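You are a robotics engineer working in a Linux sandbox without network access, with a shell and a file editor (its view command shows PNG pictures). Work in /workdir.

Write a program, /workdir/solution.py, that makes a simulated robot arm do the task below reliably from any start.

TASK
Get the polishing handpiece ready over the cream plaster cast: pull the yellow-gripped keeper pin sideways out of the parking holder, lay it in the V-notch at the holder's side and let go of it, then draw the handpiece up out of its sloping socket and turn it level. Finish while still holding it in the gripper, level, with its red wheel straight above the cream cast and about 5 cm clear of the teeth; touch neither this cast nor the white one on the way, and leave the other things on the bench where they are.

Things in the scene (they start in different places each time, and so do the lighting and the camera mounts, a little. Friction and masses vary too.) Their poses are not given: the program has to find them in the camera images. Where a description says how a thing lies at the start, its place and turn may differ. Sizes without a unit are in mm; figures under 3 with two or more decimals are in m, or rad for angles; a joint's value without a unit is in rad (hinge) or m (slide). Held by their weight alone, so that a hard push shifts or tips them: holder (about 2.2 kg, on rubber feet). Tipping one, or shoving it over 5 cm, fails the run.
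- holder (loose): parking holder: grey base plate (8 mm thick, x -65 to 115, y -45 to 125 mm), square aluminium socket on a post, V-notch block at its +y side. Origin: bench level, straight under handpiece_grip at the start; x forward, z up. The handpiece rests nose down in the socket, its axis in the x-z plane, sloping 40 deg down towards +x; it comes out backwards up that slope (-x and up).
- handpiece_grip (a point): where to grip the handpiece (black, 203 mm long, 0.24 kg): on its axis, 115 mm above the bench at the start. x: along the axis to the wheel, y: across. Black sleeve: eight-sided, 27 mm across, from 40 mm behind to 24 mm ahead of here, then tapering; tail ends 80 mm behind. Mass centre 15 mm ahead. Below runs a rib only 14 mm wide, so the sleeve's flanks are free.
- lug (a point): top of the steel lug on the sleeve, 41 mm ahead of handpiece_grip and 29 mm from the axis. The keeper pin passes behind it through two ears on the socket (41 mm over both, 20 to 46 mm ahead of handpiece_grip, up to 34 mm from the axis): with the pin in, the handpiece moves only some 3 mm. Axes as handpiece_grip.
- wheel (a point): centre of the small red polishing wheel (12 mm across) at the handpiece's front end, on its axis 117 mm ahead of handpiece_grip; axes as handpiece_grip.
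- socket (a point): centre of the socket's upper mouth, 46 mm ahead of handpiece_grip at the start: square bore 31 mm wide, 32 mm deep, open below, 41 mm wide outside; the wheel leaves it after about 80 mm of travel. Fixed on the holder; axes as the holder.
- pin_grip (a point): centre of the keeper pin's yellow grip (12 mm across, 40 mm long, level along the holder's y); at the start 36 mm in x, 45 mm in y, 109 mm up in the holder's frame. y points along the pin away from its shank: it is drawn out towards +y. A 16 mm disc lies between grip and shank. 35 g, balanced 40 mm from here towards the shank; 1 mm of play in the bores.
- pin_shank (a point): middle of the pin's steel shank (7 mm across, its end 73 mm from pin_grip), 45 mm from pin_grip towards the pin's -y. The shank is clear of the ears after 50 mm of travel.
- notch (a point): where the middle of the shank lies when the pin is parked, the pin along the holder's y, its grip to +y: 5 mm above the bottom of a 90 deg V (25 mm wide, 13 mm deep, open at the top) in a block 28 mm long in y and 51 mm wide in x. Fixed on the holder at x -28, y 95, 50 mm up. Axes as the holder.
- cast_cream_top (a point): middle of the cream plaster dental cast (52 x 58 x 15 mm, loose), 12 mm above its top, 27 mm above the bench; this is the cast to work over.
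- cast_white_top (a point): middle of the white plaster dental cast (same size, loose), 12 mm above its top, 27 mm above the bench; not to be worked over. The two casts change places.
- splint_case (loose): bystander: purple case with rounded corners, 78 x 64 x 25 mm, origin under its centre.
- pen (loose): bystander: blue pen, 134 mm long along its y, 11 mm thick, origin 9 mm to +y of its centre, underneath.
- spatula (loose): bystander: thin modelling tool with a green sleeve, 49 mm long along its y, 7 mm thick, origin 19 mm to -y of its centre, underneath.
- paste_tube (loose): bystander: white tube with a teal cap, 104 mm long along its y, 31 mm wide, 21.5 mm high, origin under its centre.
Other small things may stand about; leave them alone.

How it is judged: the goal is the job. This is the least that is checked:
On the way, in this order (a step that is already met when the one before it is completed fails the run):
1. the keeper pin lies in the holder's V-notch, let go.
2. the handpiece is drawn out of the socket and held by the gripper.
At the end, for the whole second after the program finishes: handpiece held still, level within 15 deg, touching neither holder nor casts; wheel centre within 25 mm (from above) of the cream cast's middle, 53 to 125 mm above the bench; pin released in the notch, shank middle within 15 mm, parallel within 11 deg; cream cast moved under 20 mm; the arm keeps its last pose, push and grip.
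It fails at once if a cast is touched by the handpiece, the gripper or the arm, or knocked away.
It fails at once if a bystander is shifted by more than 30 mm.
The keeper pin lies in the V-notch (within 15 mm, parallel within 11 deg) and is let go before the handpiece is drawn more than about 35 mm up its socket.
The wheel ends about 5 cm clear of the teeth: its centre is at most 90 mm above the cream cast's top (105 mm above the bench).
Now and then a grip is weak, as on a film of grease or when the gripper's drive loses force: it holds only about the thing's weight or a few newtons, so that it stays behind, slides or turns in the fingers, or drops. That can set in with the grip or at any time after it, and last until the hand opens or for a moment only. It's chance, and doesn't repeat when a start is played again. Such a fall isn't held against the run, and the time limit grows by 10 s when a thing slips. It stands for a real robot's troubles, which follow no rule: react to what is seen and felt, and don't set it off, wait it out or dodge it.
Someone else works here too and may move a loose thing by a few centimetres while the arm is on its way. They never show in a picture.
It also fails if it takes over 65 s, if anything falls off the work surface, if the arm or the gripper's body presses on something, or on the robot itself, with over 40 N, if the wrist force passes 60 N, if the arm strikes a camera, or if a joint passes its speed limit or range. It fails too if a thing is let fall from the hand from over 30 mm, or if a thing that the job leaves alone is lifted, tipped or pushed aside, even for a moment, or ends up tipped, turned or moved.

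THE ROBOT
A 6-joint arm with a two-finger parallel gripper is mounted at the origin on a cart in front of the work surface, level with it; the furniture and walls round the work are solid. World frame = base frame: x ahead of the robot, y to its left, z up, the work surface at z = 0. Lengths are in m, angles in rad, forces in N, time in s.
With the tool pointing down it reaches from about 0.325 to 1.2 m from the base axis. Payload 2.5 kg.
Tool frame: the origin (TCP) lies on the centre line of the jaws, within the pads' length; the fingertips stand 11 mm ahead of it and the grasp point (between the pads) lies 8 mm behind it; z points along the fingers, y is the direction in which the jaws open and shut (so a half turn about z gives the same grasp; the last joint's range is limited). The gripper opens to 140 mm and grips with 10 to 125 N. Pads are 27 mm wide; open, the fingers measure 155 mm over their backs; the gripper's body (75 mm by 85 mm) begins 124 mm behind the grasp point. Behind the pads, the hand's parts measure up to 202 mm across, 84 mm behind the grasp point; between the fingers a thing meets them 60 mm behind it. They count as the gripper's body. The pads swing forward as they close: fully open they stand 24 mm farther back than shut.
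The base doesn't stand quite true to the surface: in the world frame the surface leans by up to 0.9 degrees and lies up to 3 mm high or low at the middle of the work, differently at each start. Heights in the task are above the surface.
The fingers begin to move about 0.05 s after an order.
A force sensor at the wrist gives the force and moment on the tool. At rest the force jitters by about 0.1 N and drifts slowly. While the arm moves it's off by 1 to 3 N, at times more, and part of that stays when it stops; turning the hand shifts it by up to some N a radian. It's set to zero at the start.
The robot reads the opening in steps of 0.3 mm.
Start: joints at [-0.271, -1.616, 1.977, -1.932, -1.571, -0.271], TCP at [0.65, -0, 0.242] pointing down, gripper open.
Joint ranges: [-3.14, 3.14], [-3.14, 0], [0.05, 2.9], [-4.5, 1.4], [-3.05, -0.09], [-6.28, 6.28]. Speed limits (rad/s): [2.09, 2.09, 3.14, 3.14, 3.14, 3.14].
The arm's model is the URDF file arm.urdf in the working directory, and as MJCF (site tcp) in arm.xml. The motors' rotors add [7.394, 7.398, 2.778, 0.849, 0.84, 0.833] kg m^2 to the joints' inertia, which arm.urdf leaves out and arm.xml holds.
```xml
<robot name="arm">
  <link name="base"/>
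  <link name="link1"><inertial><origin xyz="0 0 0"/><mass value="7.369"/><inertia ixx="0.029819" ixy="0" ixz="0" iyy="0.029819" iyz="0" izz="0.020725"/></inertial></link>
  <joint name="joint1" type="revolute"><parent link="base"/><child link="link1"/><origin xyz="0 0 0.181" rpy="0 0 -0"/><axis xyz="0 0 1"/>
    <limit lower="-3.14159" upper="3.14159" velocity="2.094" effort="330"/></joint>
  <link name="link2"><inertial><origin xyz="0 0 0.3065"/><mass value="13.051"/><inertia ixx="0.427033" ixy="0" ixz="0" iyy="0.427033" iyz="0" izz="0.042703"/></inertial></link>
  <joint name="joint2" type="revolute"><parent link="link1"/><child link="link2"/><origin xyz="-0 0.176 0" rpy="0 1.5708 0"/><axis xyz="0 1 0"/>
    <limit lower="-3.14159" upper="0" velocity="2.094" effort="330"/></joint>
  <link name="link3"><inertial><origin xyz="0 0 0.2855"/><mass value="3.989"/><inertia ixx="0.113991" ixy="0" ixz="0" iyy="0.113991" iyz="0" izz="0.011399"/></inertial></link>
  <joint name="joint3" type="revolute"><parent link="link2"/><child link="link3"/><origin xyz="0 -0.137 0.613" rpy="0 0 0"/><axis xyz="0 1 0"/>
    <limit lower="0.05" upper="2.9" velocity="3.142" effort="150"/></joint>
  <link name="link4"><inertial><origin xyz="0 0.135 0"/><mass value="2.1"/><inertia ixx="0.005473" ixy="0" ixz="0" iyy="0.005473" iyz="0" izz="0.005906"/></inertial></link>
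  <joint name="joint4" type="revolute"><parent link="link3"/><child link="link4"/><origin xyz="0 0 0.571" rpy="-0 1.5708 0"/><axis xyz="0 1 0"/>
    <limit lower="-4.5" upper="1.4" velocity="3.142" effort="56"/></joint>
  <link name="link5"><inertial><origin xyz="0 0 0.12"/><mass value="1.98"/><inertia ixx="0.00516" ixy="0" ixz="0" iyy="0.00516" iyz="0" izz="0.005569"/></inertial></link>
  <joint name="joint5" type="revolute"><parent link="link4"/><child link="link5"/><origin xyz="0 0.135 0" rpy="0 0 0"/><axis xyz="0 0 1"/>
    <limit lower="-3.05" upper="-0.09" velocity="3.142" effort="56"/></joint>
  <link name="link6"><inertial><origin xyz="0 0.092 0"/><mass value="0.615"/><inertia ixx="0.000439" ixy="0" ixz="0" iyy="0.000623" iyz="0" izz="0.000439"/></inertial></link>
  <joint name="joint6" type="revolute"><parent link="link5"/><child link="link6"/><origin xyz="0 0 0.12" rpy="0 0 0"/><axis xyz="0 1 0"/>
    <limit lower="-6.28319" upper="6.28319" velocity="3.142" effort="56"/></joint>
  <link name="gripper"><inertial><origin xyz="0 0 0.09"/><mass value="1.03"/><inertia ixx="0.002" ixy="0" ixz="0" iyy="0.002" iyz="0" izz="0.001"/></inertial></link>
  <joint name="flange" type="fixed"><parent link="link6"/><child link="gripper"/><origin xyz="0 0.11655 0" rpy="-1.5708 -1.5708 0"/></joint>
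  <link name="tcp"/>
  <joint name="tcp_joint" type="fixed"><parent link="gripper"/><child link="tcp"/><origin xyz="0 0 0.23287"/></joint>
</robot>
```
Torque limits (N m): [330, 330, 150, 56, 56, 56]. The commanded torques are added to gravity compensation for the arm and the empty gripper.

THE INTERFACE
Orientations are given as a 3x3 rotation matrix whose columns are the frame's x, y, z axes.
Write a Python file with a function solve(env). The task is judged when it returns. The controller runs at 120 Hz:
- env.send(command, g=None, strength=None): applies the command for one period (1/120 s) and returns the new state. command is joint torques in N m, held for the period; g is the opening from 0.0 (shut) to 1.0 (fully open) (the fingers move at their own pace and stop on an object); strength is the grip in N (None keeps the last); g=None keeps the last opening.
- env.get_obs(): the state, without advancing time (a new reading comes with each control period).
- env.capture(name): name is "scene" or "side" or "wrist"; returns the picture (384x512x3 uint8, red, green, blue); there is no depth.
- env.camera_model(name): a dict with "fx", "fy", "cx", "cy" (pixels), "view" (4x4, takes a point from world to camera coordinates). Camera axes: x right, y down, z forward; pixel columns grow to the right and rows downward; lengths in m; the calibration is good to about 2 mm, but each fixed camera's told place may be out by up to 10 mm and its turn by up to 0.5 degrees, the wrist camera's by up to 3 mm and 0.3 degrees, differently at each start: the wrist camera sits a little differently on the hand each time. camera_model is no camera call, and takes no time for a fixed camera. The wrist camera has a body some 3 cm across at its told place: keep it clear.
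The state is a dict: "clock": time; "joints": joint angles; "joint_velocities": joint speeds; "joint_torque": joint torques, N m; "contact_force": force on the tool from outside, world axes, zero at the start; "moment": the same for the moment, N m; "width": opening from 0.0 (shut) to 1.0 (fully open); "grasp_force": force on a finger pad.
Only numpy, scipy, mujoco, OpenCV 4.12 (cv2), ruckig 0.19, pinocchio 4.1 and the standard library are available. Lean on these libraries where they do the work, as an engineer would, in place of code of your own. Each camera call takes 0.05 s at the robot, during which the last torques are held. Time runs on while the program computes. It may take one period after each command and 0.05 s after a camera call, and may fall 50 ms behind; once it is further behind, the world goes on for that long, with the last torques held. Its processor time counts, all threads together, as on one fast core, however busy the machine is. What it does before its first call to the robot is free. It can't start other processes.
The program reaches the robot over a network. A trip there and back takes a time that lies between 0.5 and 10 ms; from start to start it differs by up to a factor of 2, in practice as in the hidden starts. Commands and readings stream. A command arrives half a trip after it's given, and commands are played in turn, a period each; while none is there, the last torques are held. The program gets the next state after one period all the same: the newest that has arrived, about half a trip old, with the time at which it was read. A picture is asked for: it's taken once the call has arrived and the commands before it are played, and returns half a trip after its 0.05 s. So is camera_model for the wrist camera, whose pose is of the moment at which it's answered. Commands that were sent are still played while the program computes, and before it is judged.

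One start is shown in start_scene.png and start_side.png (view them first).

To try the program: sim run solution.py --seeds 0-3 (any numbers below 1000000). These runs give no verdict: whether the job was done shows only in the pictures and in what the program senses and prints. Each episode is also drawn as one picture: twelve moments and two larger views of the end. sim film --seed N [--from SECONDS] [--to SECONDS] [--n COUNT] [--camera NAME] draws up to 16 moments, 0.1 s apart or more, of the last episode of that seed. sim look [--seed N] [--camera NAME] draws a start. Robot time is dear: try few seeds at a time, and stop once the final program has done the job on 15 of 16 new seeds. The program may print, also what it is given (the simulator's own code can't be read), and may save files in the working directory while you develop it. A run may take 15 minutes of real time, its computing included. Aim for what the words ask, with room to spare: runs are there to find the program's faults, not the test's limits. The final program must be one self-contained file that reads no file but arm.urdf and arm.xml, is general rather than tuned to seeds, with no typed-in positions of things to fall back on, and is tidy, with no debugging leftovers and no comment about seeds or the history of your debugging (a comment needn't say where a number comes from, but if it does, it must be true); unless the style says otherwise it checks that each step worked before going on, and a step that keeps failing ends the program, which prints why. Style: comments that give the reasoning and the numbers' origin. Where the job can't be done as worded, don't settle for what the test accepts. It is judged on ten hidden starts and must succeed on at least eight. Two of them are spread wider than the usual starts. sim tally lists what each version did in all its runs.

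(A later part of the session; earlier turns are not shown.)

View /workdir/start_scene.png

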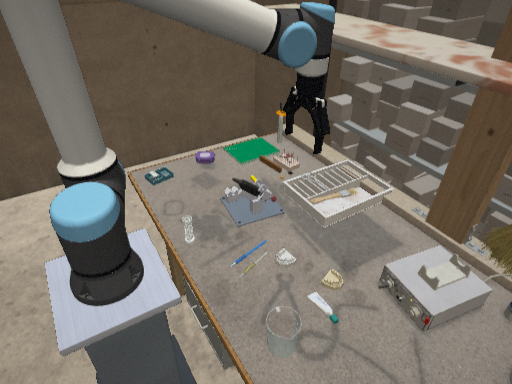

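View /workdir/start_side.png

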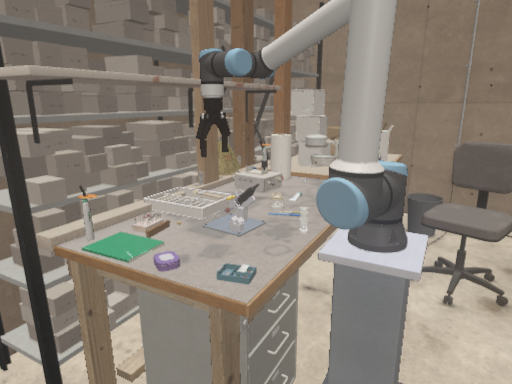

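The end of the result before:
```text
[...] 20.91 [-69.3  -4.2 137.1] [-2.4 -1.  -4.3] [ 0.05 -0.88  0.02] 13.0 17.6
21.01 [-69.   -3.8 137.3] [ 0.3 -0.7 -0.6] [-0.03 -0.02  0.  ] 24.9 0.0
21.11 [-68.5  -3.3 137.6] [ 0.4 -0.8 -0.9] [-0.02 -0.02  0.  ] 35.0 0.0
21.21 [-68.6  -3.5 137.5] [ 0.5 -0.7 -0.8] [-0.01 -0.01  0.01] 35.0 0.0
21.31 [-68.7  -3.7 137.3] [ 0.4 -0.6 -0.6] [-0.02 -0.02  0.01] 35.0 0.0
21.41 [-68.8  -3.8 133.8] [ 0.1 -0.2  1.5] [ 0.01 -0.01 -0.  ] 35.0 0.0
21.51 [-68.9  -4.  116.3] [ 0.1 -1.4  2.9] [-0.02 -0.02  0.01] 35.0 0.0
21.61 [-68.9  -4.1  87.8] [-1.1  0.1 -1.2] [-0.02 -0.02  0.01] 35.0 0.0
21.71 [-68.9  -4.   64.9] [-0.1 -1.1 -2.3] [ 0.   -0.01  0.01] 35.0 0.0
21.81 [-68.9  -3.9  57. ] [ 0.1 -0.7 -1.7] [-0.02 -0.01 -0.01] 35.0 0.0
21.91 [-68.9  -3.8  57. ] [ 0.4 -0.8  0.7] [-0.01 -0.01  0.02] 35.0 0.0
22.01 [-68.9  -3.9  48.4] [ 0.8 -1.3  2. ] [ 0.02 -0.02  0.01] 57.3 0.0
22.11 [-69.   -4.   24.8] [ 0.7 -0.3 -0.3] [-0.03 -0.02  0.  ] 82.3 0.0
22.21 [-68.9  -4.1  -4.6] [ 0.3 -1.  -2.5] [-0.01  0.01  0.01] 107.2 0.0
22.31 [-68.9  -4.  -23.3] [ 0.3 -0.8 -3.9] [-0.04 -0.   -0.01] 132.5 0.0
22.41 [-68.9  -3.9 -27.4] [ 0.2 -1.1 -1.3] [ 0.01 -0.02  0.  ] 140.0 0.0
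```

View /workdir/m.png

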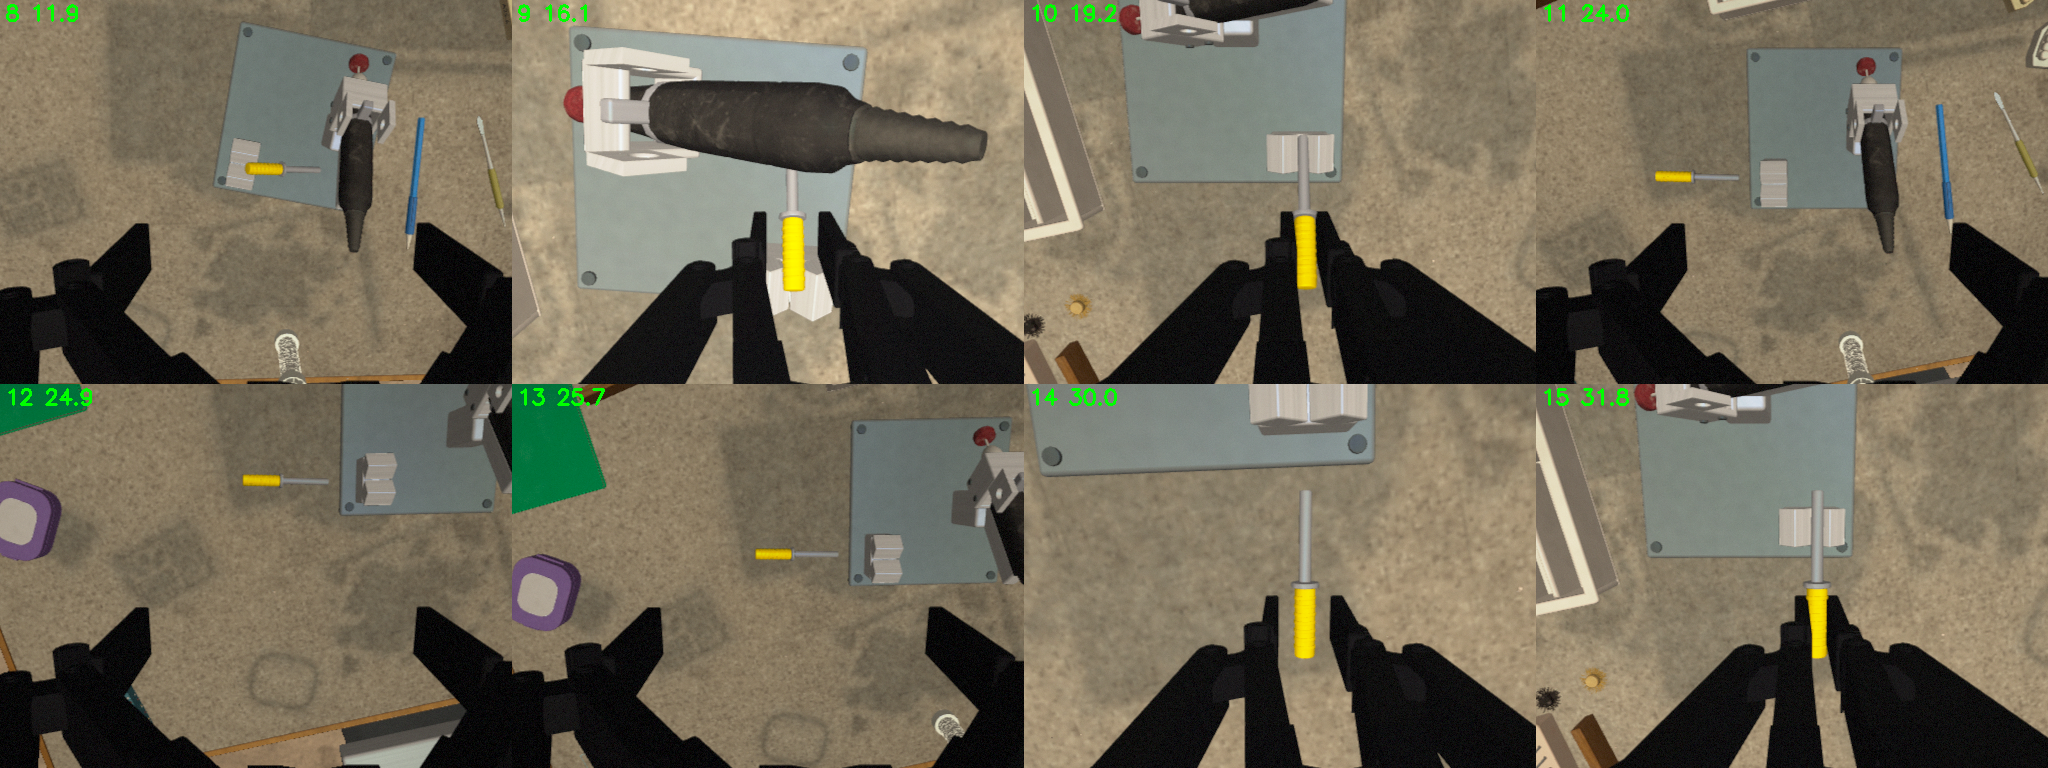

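```bash
cd /workdir; python - <<'E'
from dev.ed import edit
edit([
('''    def pin_front(self, view, depth):
        """Tool x of the yellow grip's shank end, for a pin `depth` beyond the TCP; None if unseen."""''','''    def pin_front(self, view):
        """Tool x of the yellow grip's shank end, if it shows between the jaws."""'''),
("arm.p + depth * arm.R[:, 2], arm.R[:, 2])","arm.p, arm.R[:, 2])"),
("        front = self.pin_front(view, held[2])","        front = self.pin_front(view)"),
("            view, holder_seen = survey.update()\n            now = self.pin_front(view, held[2])","            view, holder_seen = survey.update()\n            now = self.pin_front(view)"),
("now = self.pin_front(view, held[2])","now = self.pin_front(view)"),
("self.pull_pin(PIN_FREE_Y - at[1], held, front)","self.pull_pin(PIN_FREE_Y - at[1], front)"),
("def pull_pin(self, distance, held, front)","def pull_pin(self, distance, front)"),
("< PIN_GRIP_LENGTH / 2 + 0.007:","< PIN_GRIP_LENGTH / 2 + 0.008:"),
('''        at = survey.local(centre)
        if np''','''        if arm.gap > 0.012:  # the pads have the 16 mm disc, 22 mm along: levelling will turn it there
            held = held + 0.022 * (shank @ arm.R - X) * [1, 0, 1]
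        at = survey.local(centre)
        if np'''),
])
from dev.off import *
e,arm,sv=load('dev/data/r217805282.pkl'); L=e.log; d=np.linalg.norm(L[6:,7:10]-L[:-6,7:10],axis=1); 
for k in np.argsort(-d)[:5]: print(L[k,0],d[k])
print(np.linalg.norm(L[:,7:10],axis=1).max())
E
python dev/lg.py dev/data/r217805282.pkl '[(29,31)]' 8
cat > dev/patch.py <<'E'
# fault injection: the jaws go slack shortly after the handpiece has been lifted, until the hand opens
_st={'t':None,'done':False}
_mc=Job.measure_cast
def _m(self):
    if _st['t'] is None: _st['t']=self.arm.state['clock']+0.6
    _mc(self)
Job.measure_cast=_m
def FAULT(rec,g,s):
    if _st['t'] and not _st['done'] and rec.o['clock']>_st['t']:
        if g>0.1: _st['done']=True
        else: return 0.0268/0.14,s
    return g,s
E
sim run dev/rec.py --seeds 11-12
```

```text
29.6 48.61308759397469
29.55 48.360570154521305
29.6083 48.079499745573365
29.5583 47.86243393747499
29.5417 43.63359755410779
47.34550882563632
29.01 [0. 0. 0.] [0. 0. 0.] [0. 0. 0.] 30.1 0.0
29.07 [0.  0.  2.1] [0.1 0.2 0.5] [-0.01  0.02 -0.  ] 30.1 0.0
29.14 [ 0.  -0.   4.1] [-0.2 -0.3 -0.2] [-0.   -0.01 -0.02] 30.1 0.0
29.21 [0.  0.  6.1] [ 0.4  0.3 -0.3] [ 0.02  0.01 -0.01] 30.1 0.0
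29.27 [ 0.  -0.   8.1] [-0.1  1.  -0.2] [ 0.02  0.   -0.01] 30.1 0.0
29.34 [ 0.  -0.  10.1] [-0.3  0.5 -0.1] [ 0.02  0.   -0.01] 30.1 0.0
29.41 [-0.   0.1 12.1] [-0.1  0.2 -0.5] [-0.01  0.01 -0.01] 30.1 0.0
29.48 [-0.   0.1 14.2] [-0.3  0.  -0.6] [ 0.   -0.01 -0.02] 30.1 0.0
29.54 [-0.   0.1 16.2] [-0.1  0.5 -0.2] [ 0.03 -0.02 -0.02] 30.1 0.0
29.61 [-0.1 -0.5 17.4] [  7.3  16.8 -44.6] [-7.11  2.73 -0.17] 30.1 22.4
29.68 [ 0.  -0.1 17.2] [ 0.  -0.   0.8] [ 0.04 -0.   -0.02] 30.1 0.0
29.74 [-0.   0.  15.5] [ 0.1  0.1 -0.6] [ 0.01  0.01 -0.01] 30.1 0.0
29.81 [-0.   0.1 15.1] [-0.   0.5 -0.2] [0.   0.01 0.  ] 30.1 0.0
29.88 [ 0.   0.1 15.2] [-0.1  0.5 -0.1] [ 0.   -0.01 -0.01] 30.1 0.0
29.94 [-0.   0.1 15.2] [-0.1  0.4 -0.4] [ 0.   -0.01 -0.02] 30.1 0.0
30.07 [-0.1  0.2 15.3] [0.1 0.3 0. ] [-0.01 -0.   -0.03] 30.1 0.0
30.13 [-0.   0.1 15.1] [-0.4  0.2 -0.2] [ 0.01 -0.02 -0.01] 27.5 0.0
30.20 [-0.  0. 15.] [-0.1  0.4 -0.3] [ 0.03 -0.01 -0.01] 11.7 0.5
30.27 [-0.  0. 15.] [-0.1  0.5 -0.5] [-0.06 -0.01 -0.02] 10.4 20.7
30.33 [-0.  0. 15.] [ 0.   0.5 -0.7] [-0.03  0.01 -0.01] 10.4 20.7
30.40 [-0.   0.  14.9] [-0.2  0.6  0.7] [-0.01  0.01 -0.02] 10.4 20.6
30.47 [ 0.   0.1 12.4] [-0.1  0.8  3.2] [-0.02 -0.02 -0.  ] 10.4 20.6
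30.53 [0.  0.1 3.3] [-1.  -0.1  3.9] [ 0.02 -0.02 -0.01] 10.4 20.6
30.60 [ -0.    0.  -12.6] [-0.7  0.2  3.2] [ 0.03 -0.01 -0.02] 10.4 20.6
30.67 [ -0.   -0.  -34.9] [-2.  -1.1  1.3] [ 0.03 -0.03 -0.02] 10.4 20.6
30.73 [ -0.  -0. -60.] [-0.3  0.2 -1. ] [ 0.   -0.   -0.01] 10.4 20.6
30.80 [ -0.   -0.  -82.2] [-0.1 -0.4 -3.8] [ 0.02 -0.01 -0.01] 10.4 20.6
30.87 [  0.    0.  -97.8] [ 0.  -0.1 -2.1] [-0.   -0.03 -0.01] 10.4 20.6
30.93 [   0.     0.1 -106.6] [-0.   0.3 -1.9] [ 0.03 -0.   -0.  ] 10.4 20.6

seed 11: ran (39.18 s)
  peaks (forces smoothed over 0.04 s; joint_speed as a share of its limit): {'wrist_N': 8.03, 'joint_speed': 0.57}
  printed:
      1.4 s  holder at [0.46  0.187], turned -16 deg
     10.9 s  pin lies in the notch, +1 mm along it
     16.2 s  handpiece is clear and held
     23.0 s  handpiece: it slipped and was laid down
     25.4 s  pin lies in the notch, +1 mm along it
     29.4 s  handpiece lies loose, wheel at [ 0.806 -0.21   0.014], axis [1.   0.02 0.  ]
     34.5 s  handpiece is clear and held
     37.8 s  wheel 1 mm from the cast's middle, 71 mm above the bench, handpiece -1 deg from level
     37.8 s  done
    /workdir/dev/data/r217988118.pkl
seed 12: ran (39.83 s)
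  peaks (forces smoothed over 0.04 s; joint_speed as a share of its limit): {'wrist_N': 10.69, 'joint_speed': 0.69}
  printed:
      1.5 s  holder at [0.4   0.214], turned -11 deg
     11.0 s  pin lies in the notch, +1 mm along it
     16.3 s  handpiece is clear and held
     23.6 s  handpiece: it slipped and was laid down
     26.4 s  pin lies in the notch, +1 mm along it
     29.9 s  handpiece lies loose, wheel at [ 0.337 -0.074  0.013], axis [-0.91 -0.41  0.  ]
     35.0 s  handpiece is clear and held
     38.4 s  wheel 1 mm from the cast's middle, 71 mm above the bench, handpiece -1 deg from level
     38.4 s  done
    /workdir/dev/data/r217989335.pkl
seed 11 drawn, picture: /workdir/pics/film_19_11.png
seed 12 drawn, picture: /workdir/pics/film_19_12.png
2 run
```

```bash
cd /workdir; python - <<'E'
from dev.ed import edit
edit([
('''        # Slowly wherever the fingers''','''            arm.move(arm.p - 0.003''','''        # The fingertips go 7 mm past its axis, which for the pin is down to the bench. That is hard:
        # a touch at 30 mm/s peaks near 50 N (measured), so the last 7 mm are taken at 12 mm/s.
        by_holder = box_distance(self.survey.local(point), TALL_PARTS) < 0.05
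        if not (arm.move(point - 0.011 * R[:, 2], speed=0.1 if by_holder else 0.25, limit=8)
                and arm.move(point - 0.004 * R[:, 2], speed=0.012, limit=3)):
'''),
("arm.move(arm.p - 0.003 * R[:, 2])","arm.move(arm.p - 0.002 * R[:, 2])"),
("floor = spot[2] + 0.019  # fingertips just off the bench","floor = spot[2] + 0.024  # fingertip corners (up to 17 mm below) stay off a bench that leans"),
('''            if not arm.move(arm.p + 0.02 * Z, speed=0.08, limit=12, until=arm.slipping):
                arm.move(pivot, speed=0.03, limit=4)''','''            start = arm.p
            if not arm.move(start + 0.02 * Z, speed=0.08, limit=12, until=arm.slipping):
                arm.move(start, speed=0.03, limit=4)'''),
])
E
sim film --seed 12 --from 16.5 --to 36 --n 16 --camera scene
```

```bash
cd /workdir; python dev/sheet.py dev/data/r217989335.pkl 'range(12,24)'; ls -t pics | head -2
```

View /workdir/m.png

```text
picture: /workdir/pics/part_2_12.png
```

```text
part_2_12.png
film_19_12.png
```

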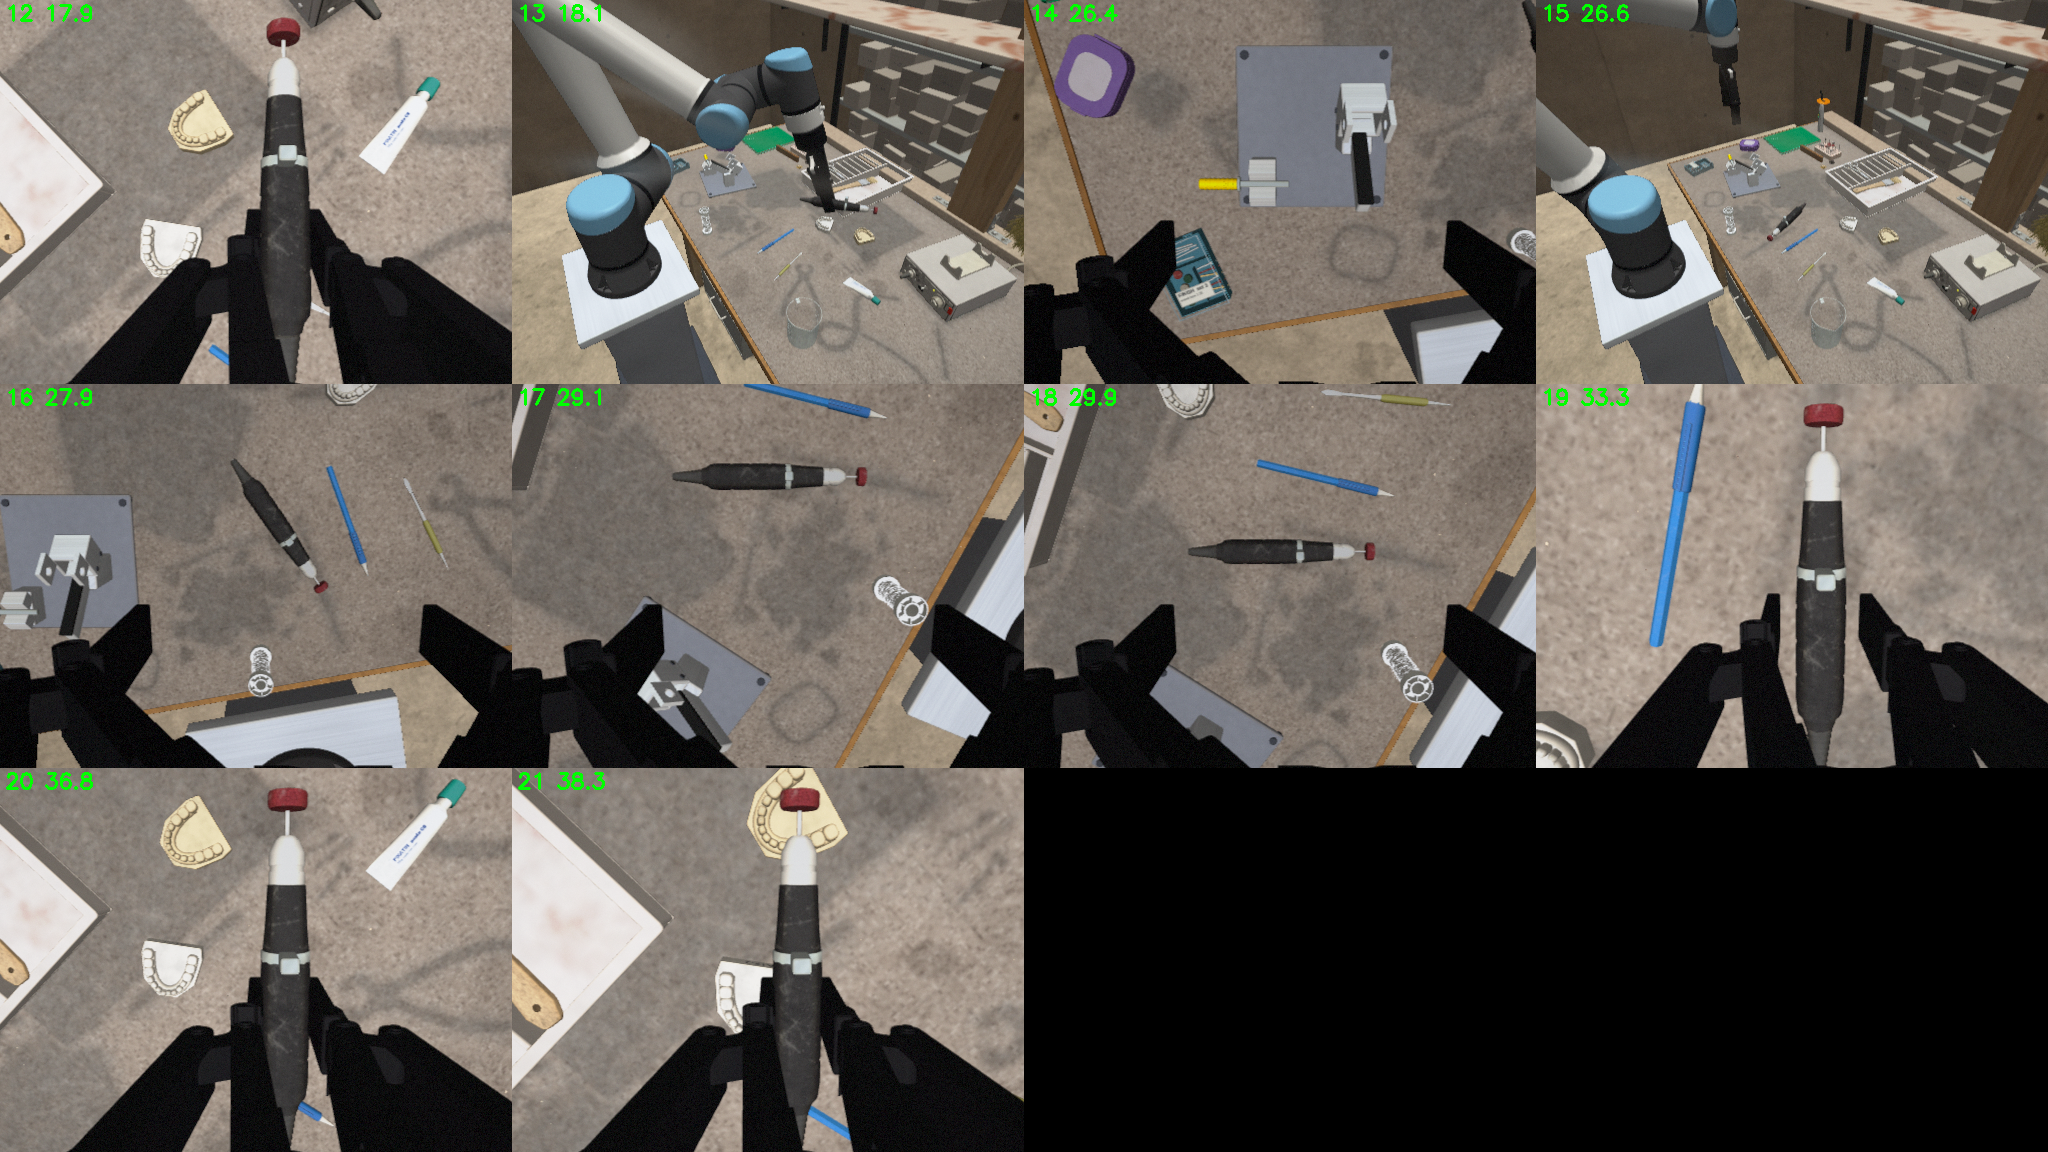

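```bash
cd /workdir; rm dev/patch.py; python - <<'E'
from dev.ed import edit
edit([
('''            if fit.cost < 10:  # half of chi-square, with at most 8 degrees of freedom
''','''            if fit.cost < 10:  # half of chi-square, with at most 8 degrees of freedom
                moved = np.linalg.norm(fit.x[:2] - prior[:2])
                if moved > 0.008:
                    self.arm.say(f"the holder has moved by {moved * 1000:.0f} mm")
'''),
('''    def say(self, text):
        print(f"{self.arm.state['clock']:5.1f} s  {text}")

''',''),
('''    @property
    def gap(self):''','''    def say(self, text):
        print(f"{self.state['clock']:5.1f} s  {text}")

    @property
    def gap(self):'''),
("        self.survey = Survey(self.arm)\n","        self.survey, self.say = Survey(self.arm), self.arm.say\n"),
])
E
sim run dev/rec.py --seeds 20-29 | grep -v drawn
```

```text
seed 20: ran (20.47 s)
  peaks (forces smoothed over 0.04 s; joint_speed as a share of its limit): {'wrist_N': 6.91, 'joint_speed': 0.56}
  printed:
      1.3 s  holder at [0.512 0.135], turned 1 deg
     10.6 s  pin lies in the notch, +1 mm along it
     15.8 s  handpiece is clear and held
     19.1 s  wheel 1 mm from the cast's middle, 71 mm above the bench, handpiece -1 deg from level
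     19.1 s  done
    /workdir/dev/data/r218116803.pkl
seed 21: ran (43.55 s)
  peaks (forces smoothed over 0.04 s; joint_speed as a share of its limit): {'wrist_N': 6.3, 'joint_speed': 0.69}
  printed:
      1.4 s  holder at [0.493 0.18 ], turned -14 deg
      6.6 s  pin: it did not come out with the hand
     18.5 s  pin: it hung askew in the fingers and was laid down
     22.4 s  pin lies loose at [0.466 0.093 0.012], shank towards [ 0.92 -0.38 -0.1 ]
     33.5 s  pin lies in the notch, +1 mm along it
     38.8 s  handpiece is clear and held
     42.1 s  wheel 2 mm from the cast's middle, 72 mm above the bench, handpiece -1 deg from level
     42.1 s  done
    /workdir/dev/data/r218198164.pkl
seed 22: ran (33.12 s)
  peaks (forces smoothed over 0.04 s; joint_speed as a share of its limit): {'wrist_N': 21.45, 'joint_speed': 0.57}
  printed:
      1.2 s  holder at [0.509 0.05 ], turned 5 deg
      6.2 s  pin: it did not come out with the hand
     15.1 s  pin lies in the notch, -0 mm along it
     22.5 s  handpiece: it slipped and was put back in the socket
     23.6 s  pin lies in the notch, -0 mm along it
     28.9 s  handpiece is clear and held
     31.7 s  wheel 2 mm from the cast's middle, 74 mm above the bench, handpiece +0 deg from level
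     31.7 s  done
    /workdir/dev/data/r218168316.pkl
seed 23: ran (20.33 s)
  peaks (forces smoothed over 0.04 s; joint_speed as a share of its limit): {'wrist_N': 6.44, 'joint_speed': 0.57}
  printed:
      1.4 s  holder at [0.414 0.098], turned -14 deg
     10.8 s  pin lies in the notch, +1 mm along it
     16.1 s  handpiece is clear and held
     18.9 s  wheel 1 mm from the cast's middle, 75 mm above the bench, handpiece +1 deg from level
     18.9 s  done
    /workdir/dev/data/r218115164.pkl
seed 24: ran (20.44 s)
  peaks (forces smoothed over 0.04 s; joint_speed as a share of its limit): {'wrist_N': 6.7, 'joint_speed': 0.57}
  printed:
      1.5 s  holder at [0.415 0.156], turned 0 deg
     10.6 s  pin lies in the notch, +1 mm along it
     15.9 s  handpiece is clear and held
     19.0 s  wheel 5 mm from the cast's middle, 77 mm above the bench, handpiece +2 deg from level
     19.0 s  done
    /workdir/dev/data/r218190259.pkl
seed 25: ran (19.91 s)
  peaks (forces smoothed over 0.04 s; joint_speed as a share of its limit): {'wrist_N': 6.21, 'joint_speed': 0.57}
  printed:
      1.1 s  holder at [0.492 0.007], turned -4 deg
     10.5 s  pin lies in the notch, +1 mm along it
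     15.8 s  handpiece is clear and held
     18.5 s  wheel 2 mm from the cast's middle, 72 mm above the bench, handpiece -0 deg from level
     18.5 s  done
    /workdir/dev/data/r218192605.pkl
seed 26: ran (20.44 s)
  peaks (forces smoothed over 0.04 s; joint_speed as a share of its limit): {'wrist_N': 6.08, 'joint_speed': 0.57}
  printed:
      1.3 s  holder at [0.495 0.142], turned 7 deg
     10.7 s  pin lies in the notch, +2 mm along it
     16.0 s  handpiece is clear and held
     19.0 s  wheel 2 mm from the cast's middle, 74 mm above the bench, handpiece +0 deg from level
     19.0 s  done
    /workdir/dev/data/r218238369.pkl
seed 27: ran (20.49 s)
  peaks (forces smoothed over 0.04 s; joint_speed as a share of its limit): {'wrist_N': 6.58, 'joint_speed': 0.56}
  printed:
      1.4 s  holder at [0.465 0.137], turned -6 deg
     10.7 s  pin lies in the notch, +0 mm along it
     15.9 s  handpiece is clear and held
     19.1 s  wheel 6 mm from the cast's middle, 78 mm above the bench, handpiece +2 deg from level
     19.1 s  done
    /workdir/dev/data/r218261514.pkl
seed 28: ran (21.03 s)
  peaks (forces smoothed over 0.04 s; joint_speed as a share of its limit): {'wrist_N': 6.71, 'joint_speed': 0.56}
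  printed:
      1.5 s  holder at [0.419 0.184], turned -16 deg
     11.0 s  pin lies in the notch, +0 mm along it
     16.3 s  handpiece is clear and held
     19.6 s  wheel 2 mm from the cast's middle, 74 mm above the bench, handpiece +0 deg from level
     19.6 s  done
    /workdir/dev/data/r218258522.pkl
seed 29: ran (19.87 s)
  peaks (forces smoothed over 0.04 s; joint_speed as a share of its limit): {'wrist_N': 6.65, 'joint_speed': 0.57}
  printed:
      1.1 s  holder at [0.501 0.029], turned -8 deg
     10.4 s  pin lies in the notch, +0 mm along it
     15.8 s  handpiece is clear and held
     18.5 s  wheel 2 mm from the cast's middle, 75 mm above the bench, handpiece +1 deg from level
     18.5 s  done
    /workdir/dev/data/r218268532.pkl
10 run
```

```bash
cd /workdir; python - <<'E'
from dev.off import *
for f in sorted(glob.glob('dev/data/r*'))[2:]:
    e,arm,sv=load(f); sc=[i for i,p in enumerate(e.pics) if p[0]=='scene']
    if len(sc)<2: continue
    a,b=view(e,arm,sv,sc[0]),view(e,arm,sv,sc[1]); n=np.array([.5,-.1,0])
    ca,cb=S.cream_cast(a,n,.55),S.cream_cast(b,n,.55)
    w=lambda v:min((v.on_plane(r.centre,.04*S.Z) for r in S.red_blobs(v,4)),key=lambda p:np.linalg.norm(p-[.55,.1,0]),default=np.zeros(3))
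    c=S.cream_cast(view(e,arm,sv,len(e.pics)-2),cb,.2)
    print(f[-13:],((cb-ca)*1e3).round(),((w(b)-w(a))*1e3).round(),None if c is None else ((c-cb)*1e3).round())
E
python dev/sheet.py dev/data/r218198164.pkl 'range(4,20)'; python dev/lg.py dev/data/r218168316.pkl '[(18.5,22)]' 10
```

View /workdir/m.png

```text
216669170.pkl [-0. -0.  0.] [0. 0. 0.] [-1.  6.  0.]
216763084.pkl [2. 1. 0.] [0. 0. 0.] [5. 1. 0.]
216764716.pkl [-0.  0.  0.] [-1. -0.  0.] [7. 0. 0.]
216773147.pkl [0. 0. 0.] [-1.  0.  0.] [4. 2. 0.]
216826531.pkl [ 0. -0.  0.] [0. 0. 0.] [ 6. -6.  0.]
216852124.pkl [-0. -0.  0.] [0. 0. 0.] [4. 3. 0.]
216882670.pkl [-0. -0.  0.] [-0.  0.  0.] [ -8. -13.   0.]
217549691.pkl [0. 0. 0.] [ 2. -1.  0.] [-8.  8.  0.]
217586454.pkl [ 0. -0.  0.] [-1.  9.  0.] None
217769297.pkl [ 0. -0.  0.] [0. 0. 0.] [ 4. -8.  0.]
217805282.pkl [-0. -0.  0.] [-1. -0.  0.] [-5. -3.  0.]
217988118.pkl [ 0. -0.  0.] [0. 0. 0.] [13.  8.  0.]
217989335.pkl [ 0. -0.  0.] [0. 0. 0.] [0. 1. 0.]
218115164.pkl [ 0. -0.  0.] [0. 0. 0.] [ 1. -3.  0.]
218116803.pkl [-0.  0.  0.] [0. 0. 0.] [-4.  5.  0.]
218168316.pkl [-0. -0.  0.] [0. 0. 0.] [17.  4.  0.]
218190259.pkl [0. 0. 0.] [-0. -1.  0.] [ 7. -5.  0.]
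218192605.pkl [1. 0. 0.] [0. 0. 0.] [10. 17.  0.]
218198164.pkl [ 0. -0.  0.] [0. 0. 0.] [-8. -7.  0.]
218238369.pkl [0. 0. 0.] [0. 0. 0.] [13. -2.  0.]
218258522.pkl [-0.  0.  0.] [ 0. -0.  0.] [ 11. -11.   0.]
218261514.pkl [0. 0. 0.] [0. 0. 0.] [-4. -8.  0.]
218268532.pkl [-0. -0.  0.] [0. 0. 0.] [-11.   8.   0.]
18.51 [0. 0. 0.] [0. 0. 0.] [0. 0. 0.] 24.6 59.2
18.59 [-2.4  0.  -0.9] [0.9 0.1 0.5] [-0.08  0.07  0.  ] 24.6 59.1
18.68 [-10.1   0.   -3.7] [-1.6  0.4  0.6] [-0.05 -0.19 -0.01] 24.6 59.1
18.76 [-18.    0.   -6.6] [-0.8  0.  -0.1] [-0.09 -0.24 -0.  ] 24.6 59.1
18.84 [-25.9   0.   -9.4] [-0.9  0.4  0.3] [-0.06 -0.18  0.01] 24.6 59.1
18.93 [-33.8   0.  -12.3] [-1.3  0.4  1.3] [-0.05 -0.28 -0.  ] 24.6 59.0
19.01 [-42.   -0.  -14.8] [-4.   0.1  1.8] [-0.05 -0.87 -0.01] 24.6 58.9
19.09 [-50.2  -0.1 -17.4] [-3.6  1.1  2.2] [-0.11 -1.09 -0.01] 24.6 58.9
19.18 [-58.4  -0.1 -19.8] [-4.1  0.6  2.4] [-0.09 -1.29 -0.02] 24.6 58.9
19.26 [-66.5  -0.2 -22.3] [-4.4  0.6  3. ] [-0.08 -1.32 -0.01] 24.6 59.1
19.34 [-74.5  -0.2 -24.9] [-4.6  0.2  3.4] [-0.07 -1.35  0.  ] 26.2 28.0
19.43 [-76.8  -0.2 -25.7] [-2.5  0.2  3. ] [-0.1  -0.72 -0.01] 24.0 61.3
19.51 [-76.4  -0.2 -25.9] [-5.4 -0.   2.5] [-0.04 -1.53 -0.01] 24.0 65.2
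19.59 [-73.7  -0.1 -25. ] [-5.9 -0.2  0.8] [-0.08 -1.6   0.  ] 24.0 65.2
19.68 [-68.7   0.  -23.5] [-6.1  0.  -0.9] [-0.06 -1.67 -0.02] 24.0 65.4
19.76 [-63.8   0.1 -22.3] [-6.5 -0.3 -2. ] [-0.01 -1.79 -0.02] 24.0 65.5
19.84 [-58.9   0.2 -21. ] [-6.9  0.3 -4.3] [-0.06 -1.93 -0.01] 24.0 65.7
19.93 [-54.    0.3 -19.9] [-6.7 -0.2 -5.1] [-0.05 -2.01 -0.01] 24.0 65.8
20.01 [-49.1   0.3 -18.7] [-7.6  0.2 -5.7] [-0.06 -2.12 -0.  ] 24.0 65.9
20.09 [-44.2   0.4 -17.6] [-7.5  0.3 -6.2] [-0.04 -2.23 -0.  ] 24.0 66.0
20.18 [-39.3   0.4 -16.5] [-7.7  0.3 -7.1] [-0.07 -2.31 -0.01] 24.0 66.1
20.26 [-34.3   0.4 -15.3] [-6.7  0.4 -5.3] [-0.1  -1.94 -0.02] 24.0 65.9
20.34 [-29.5   0.3 -13.8] [-6.   0.1 -5.7] [-0.03 -1.94  0.01] 24.0 65.9
20.43 [-24.7   0.3 -12.4] [-6.4 -0.6 -4. ] [-0.05 -1.94 -0.  ] 24.0 65.8
20.51 [-20.    0.3 -11. ] [-5.7  0.3 -3.9] [-0.11 -1.94 -0.  ] 24.0 65.8
20.59 [-15.2   0.2  -9.5] [-5.8 -0.1 -3.9] [-0.06 -1.96  0.  ] 24.0 65.8
20.68 [-10.4   0.2  -8.1] [-5.4 -0.  -3.8] [-0.05 -1.92 -0.  ] 24.0 65.7
20.76 [-5.6  0.2 -6.6] [-6.3 -0.2 -3.7] [-0.08 -1.99 -0.  ] 24.0 65.7
20.84 [-0.9  0.2 -5.1] [-5.2  0.6 -2.5] [-0.05 -1.94 -0.  ] 24.0 65.7
20.93 [ 3.9  0.1 -3.6] [-5.8 -0.1 -3.5] [-0.06 -2.03 -0.01] 24.0 65.7
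21.01 [ 8.6  0.2 -2.1] [-5.8 -0.1 -2.4] [-0.05 -1.95 -0.  ] 24.0 65.6
21.09 [13.2  0.2 -0.6] [-22.6  -0.3 -17.7] [ 0.04 -8.41 -0.03] 24.0 67.1
21.18 [12.9  0.2 -0.7] [-5.6  0.3 -1.8] [-0.1  -2.15 -0.01] 24.0 65.6
21.26 [11.4  0.1 -1.3] [-1.7  0.2  1.3] [-0.08 -0.61 -0.  ] 24.0 65.3
21.34 [11.   0.1 -1.4] [-3.6 -0.1 -2.3] [ 0.01 -1.31  0.  ] 24.0 65.6
21.43 [10.9  0.1 -1.4] [-2.5  0.1 -1.5] [-0.07 -0.89 -0.01] 24.0 65.5
21.51 [11.6  0.2 -0.6] [ -8.1  -0.9 -16.8] [ 0.35 -3.46  0.03] 24.0 67.3
21.59 [11.9  0.2 -0.8] [-4.6 -0.  -6. ] [-0.1  -1.66 -0.03] 25.3 48.1
21.68 [11.1 -0.1  0.6] [-5.2  0.2  1.3] [-0.05 -1.66 -0.  ] 44.4 0.0
21.76 [10.8 -0.2  1.1] [-5.   0.   1.2] [-0.03 -1.64  0.  ] 63.8 0.0
21.84 [11.  -0.2  0.9] [-5.2  0.1  1.1] [-0.05 -1.65 -0.01] 65.1 0.0
21.93 [11.2 -0.1  0.7] [-4.7  0.4  0.8] [-0.06 -1.64  0.  ] 65.1 0.0

numpy/_core/fromnumeric.py:3860: RuntimeWarning: Mean of empty slice.
  return _methods._mean(a, axis=axis, dtype=dtype,
numpy/_core/_methods.py:136: RuntimeWarning: invalid value encountered in divide
  ret = um.true_divide(
```

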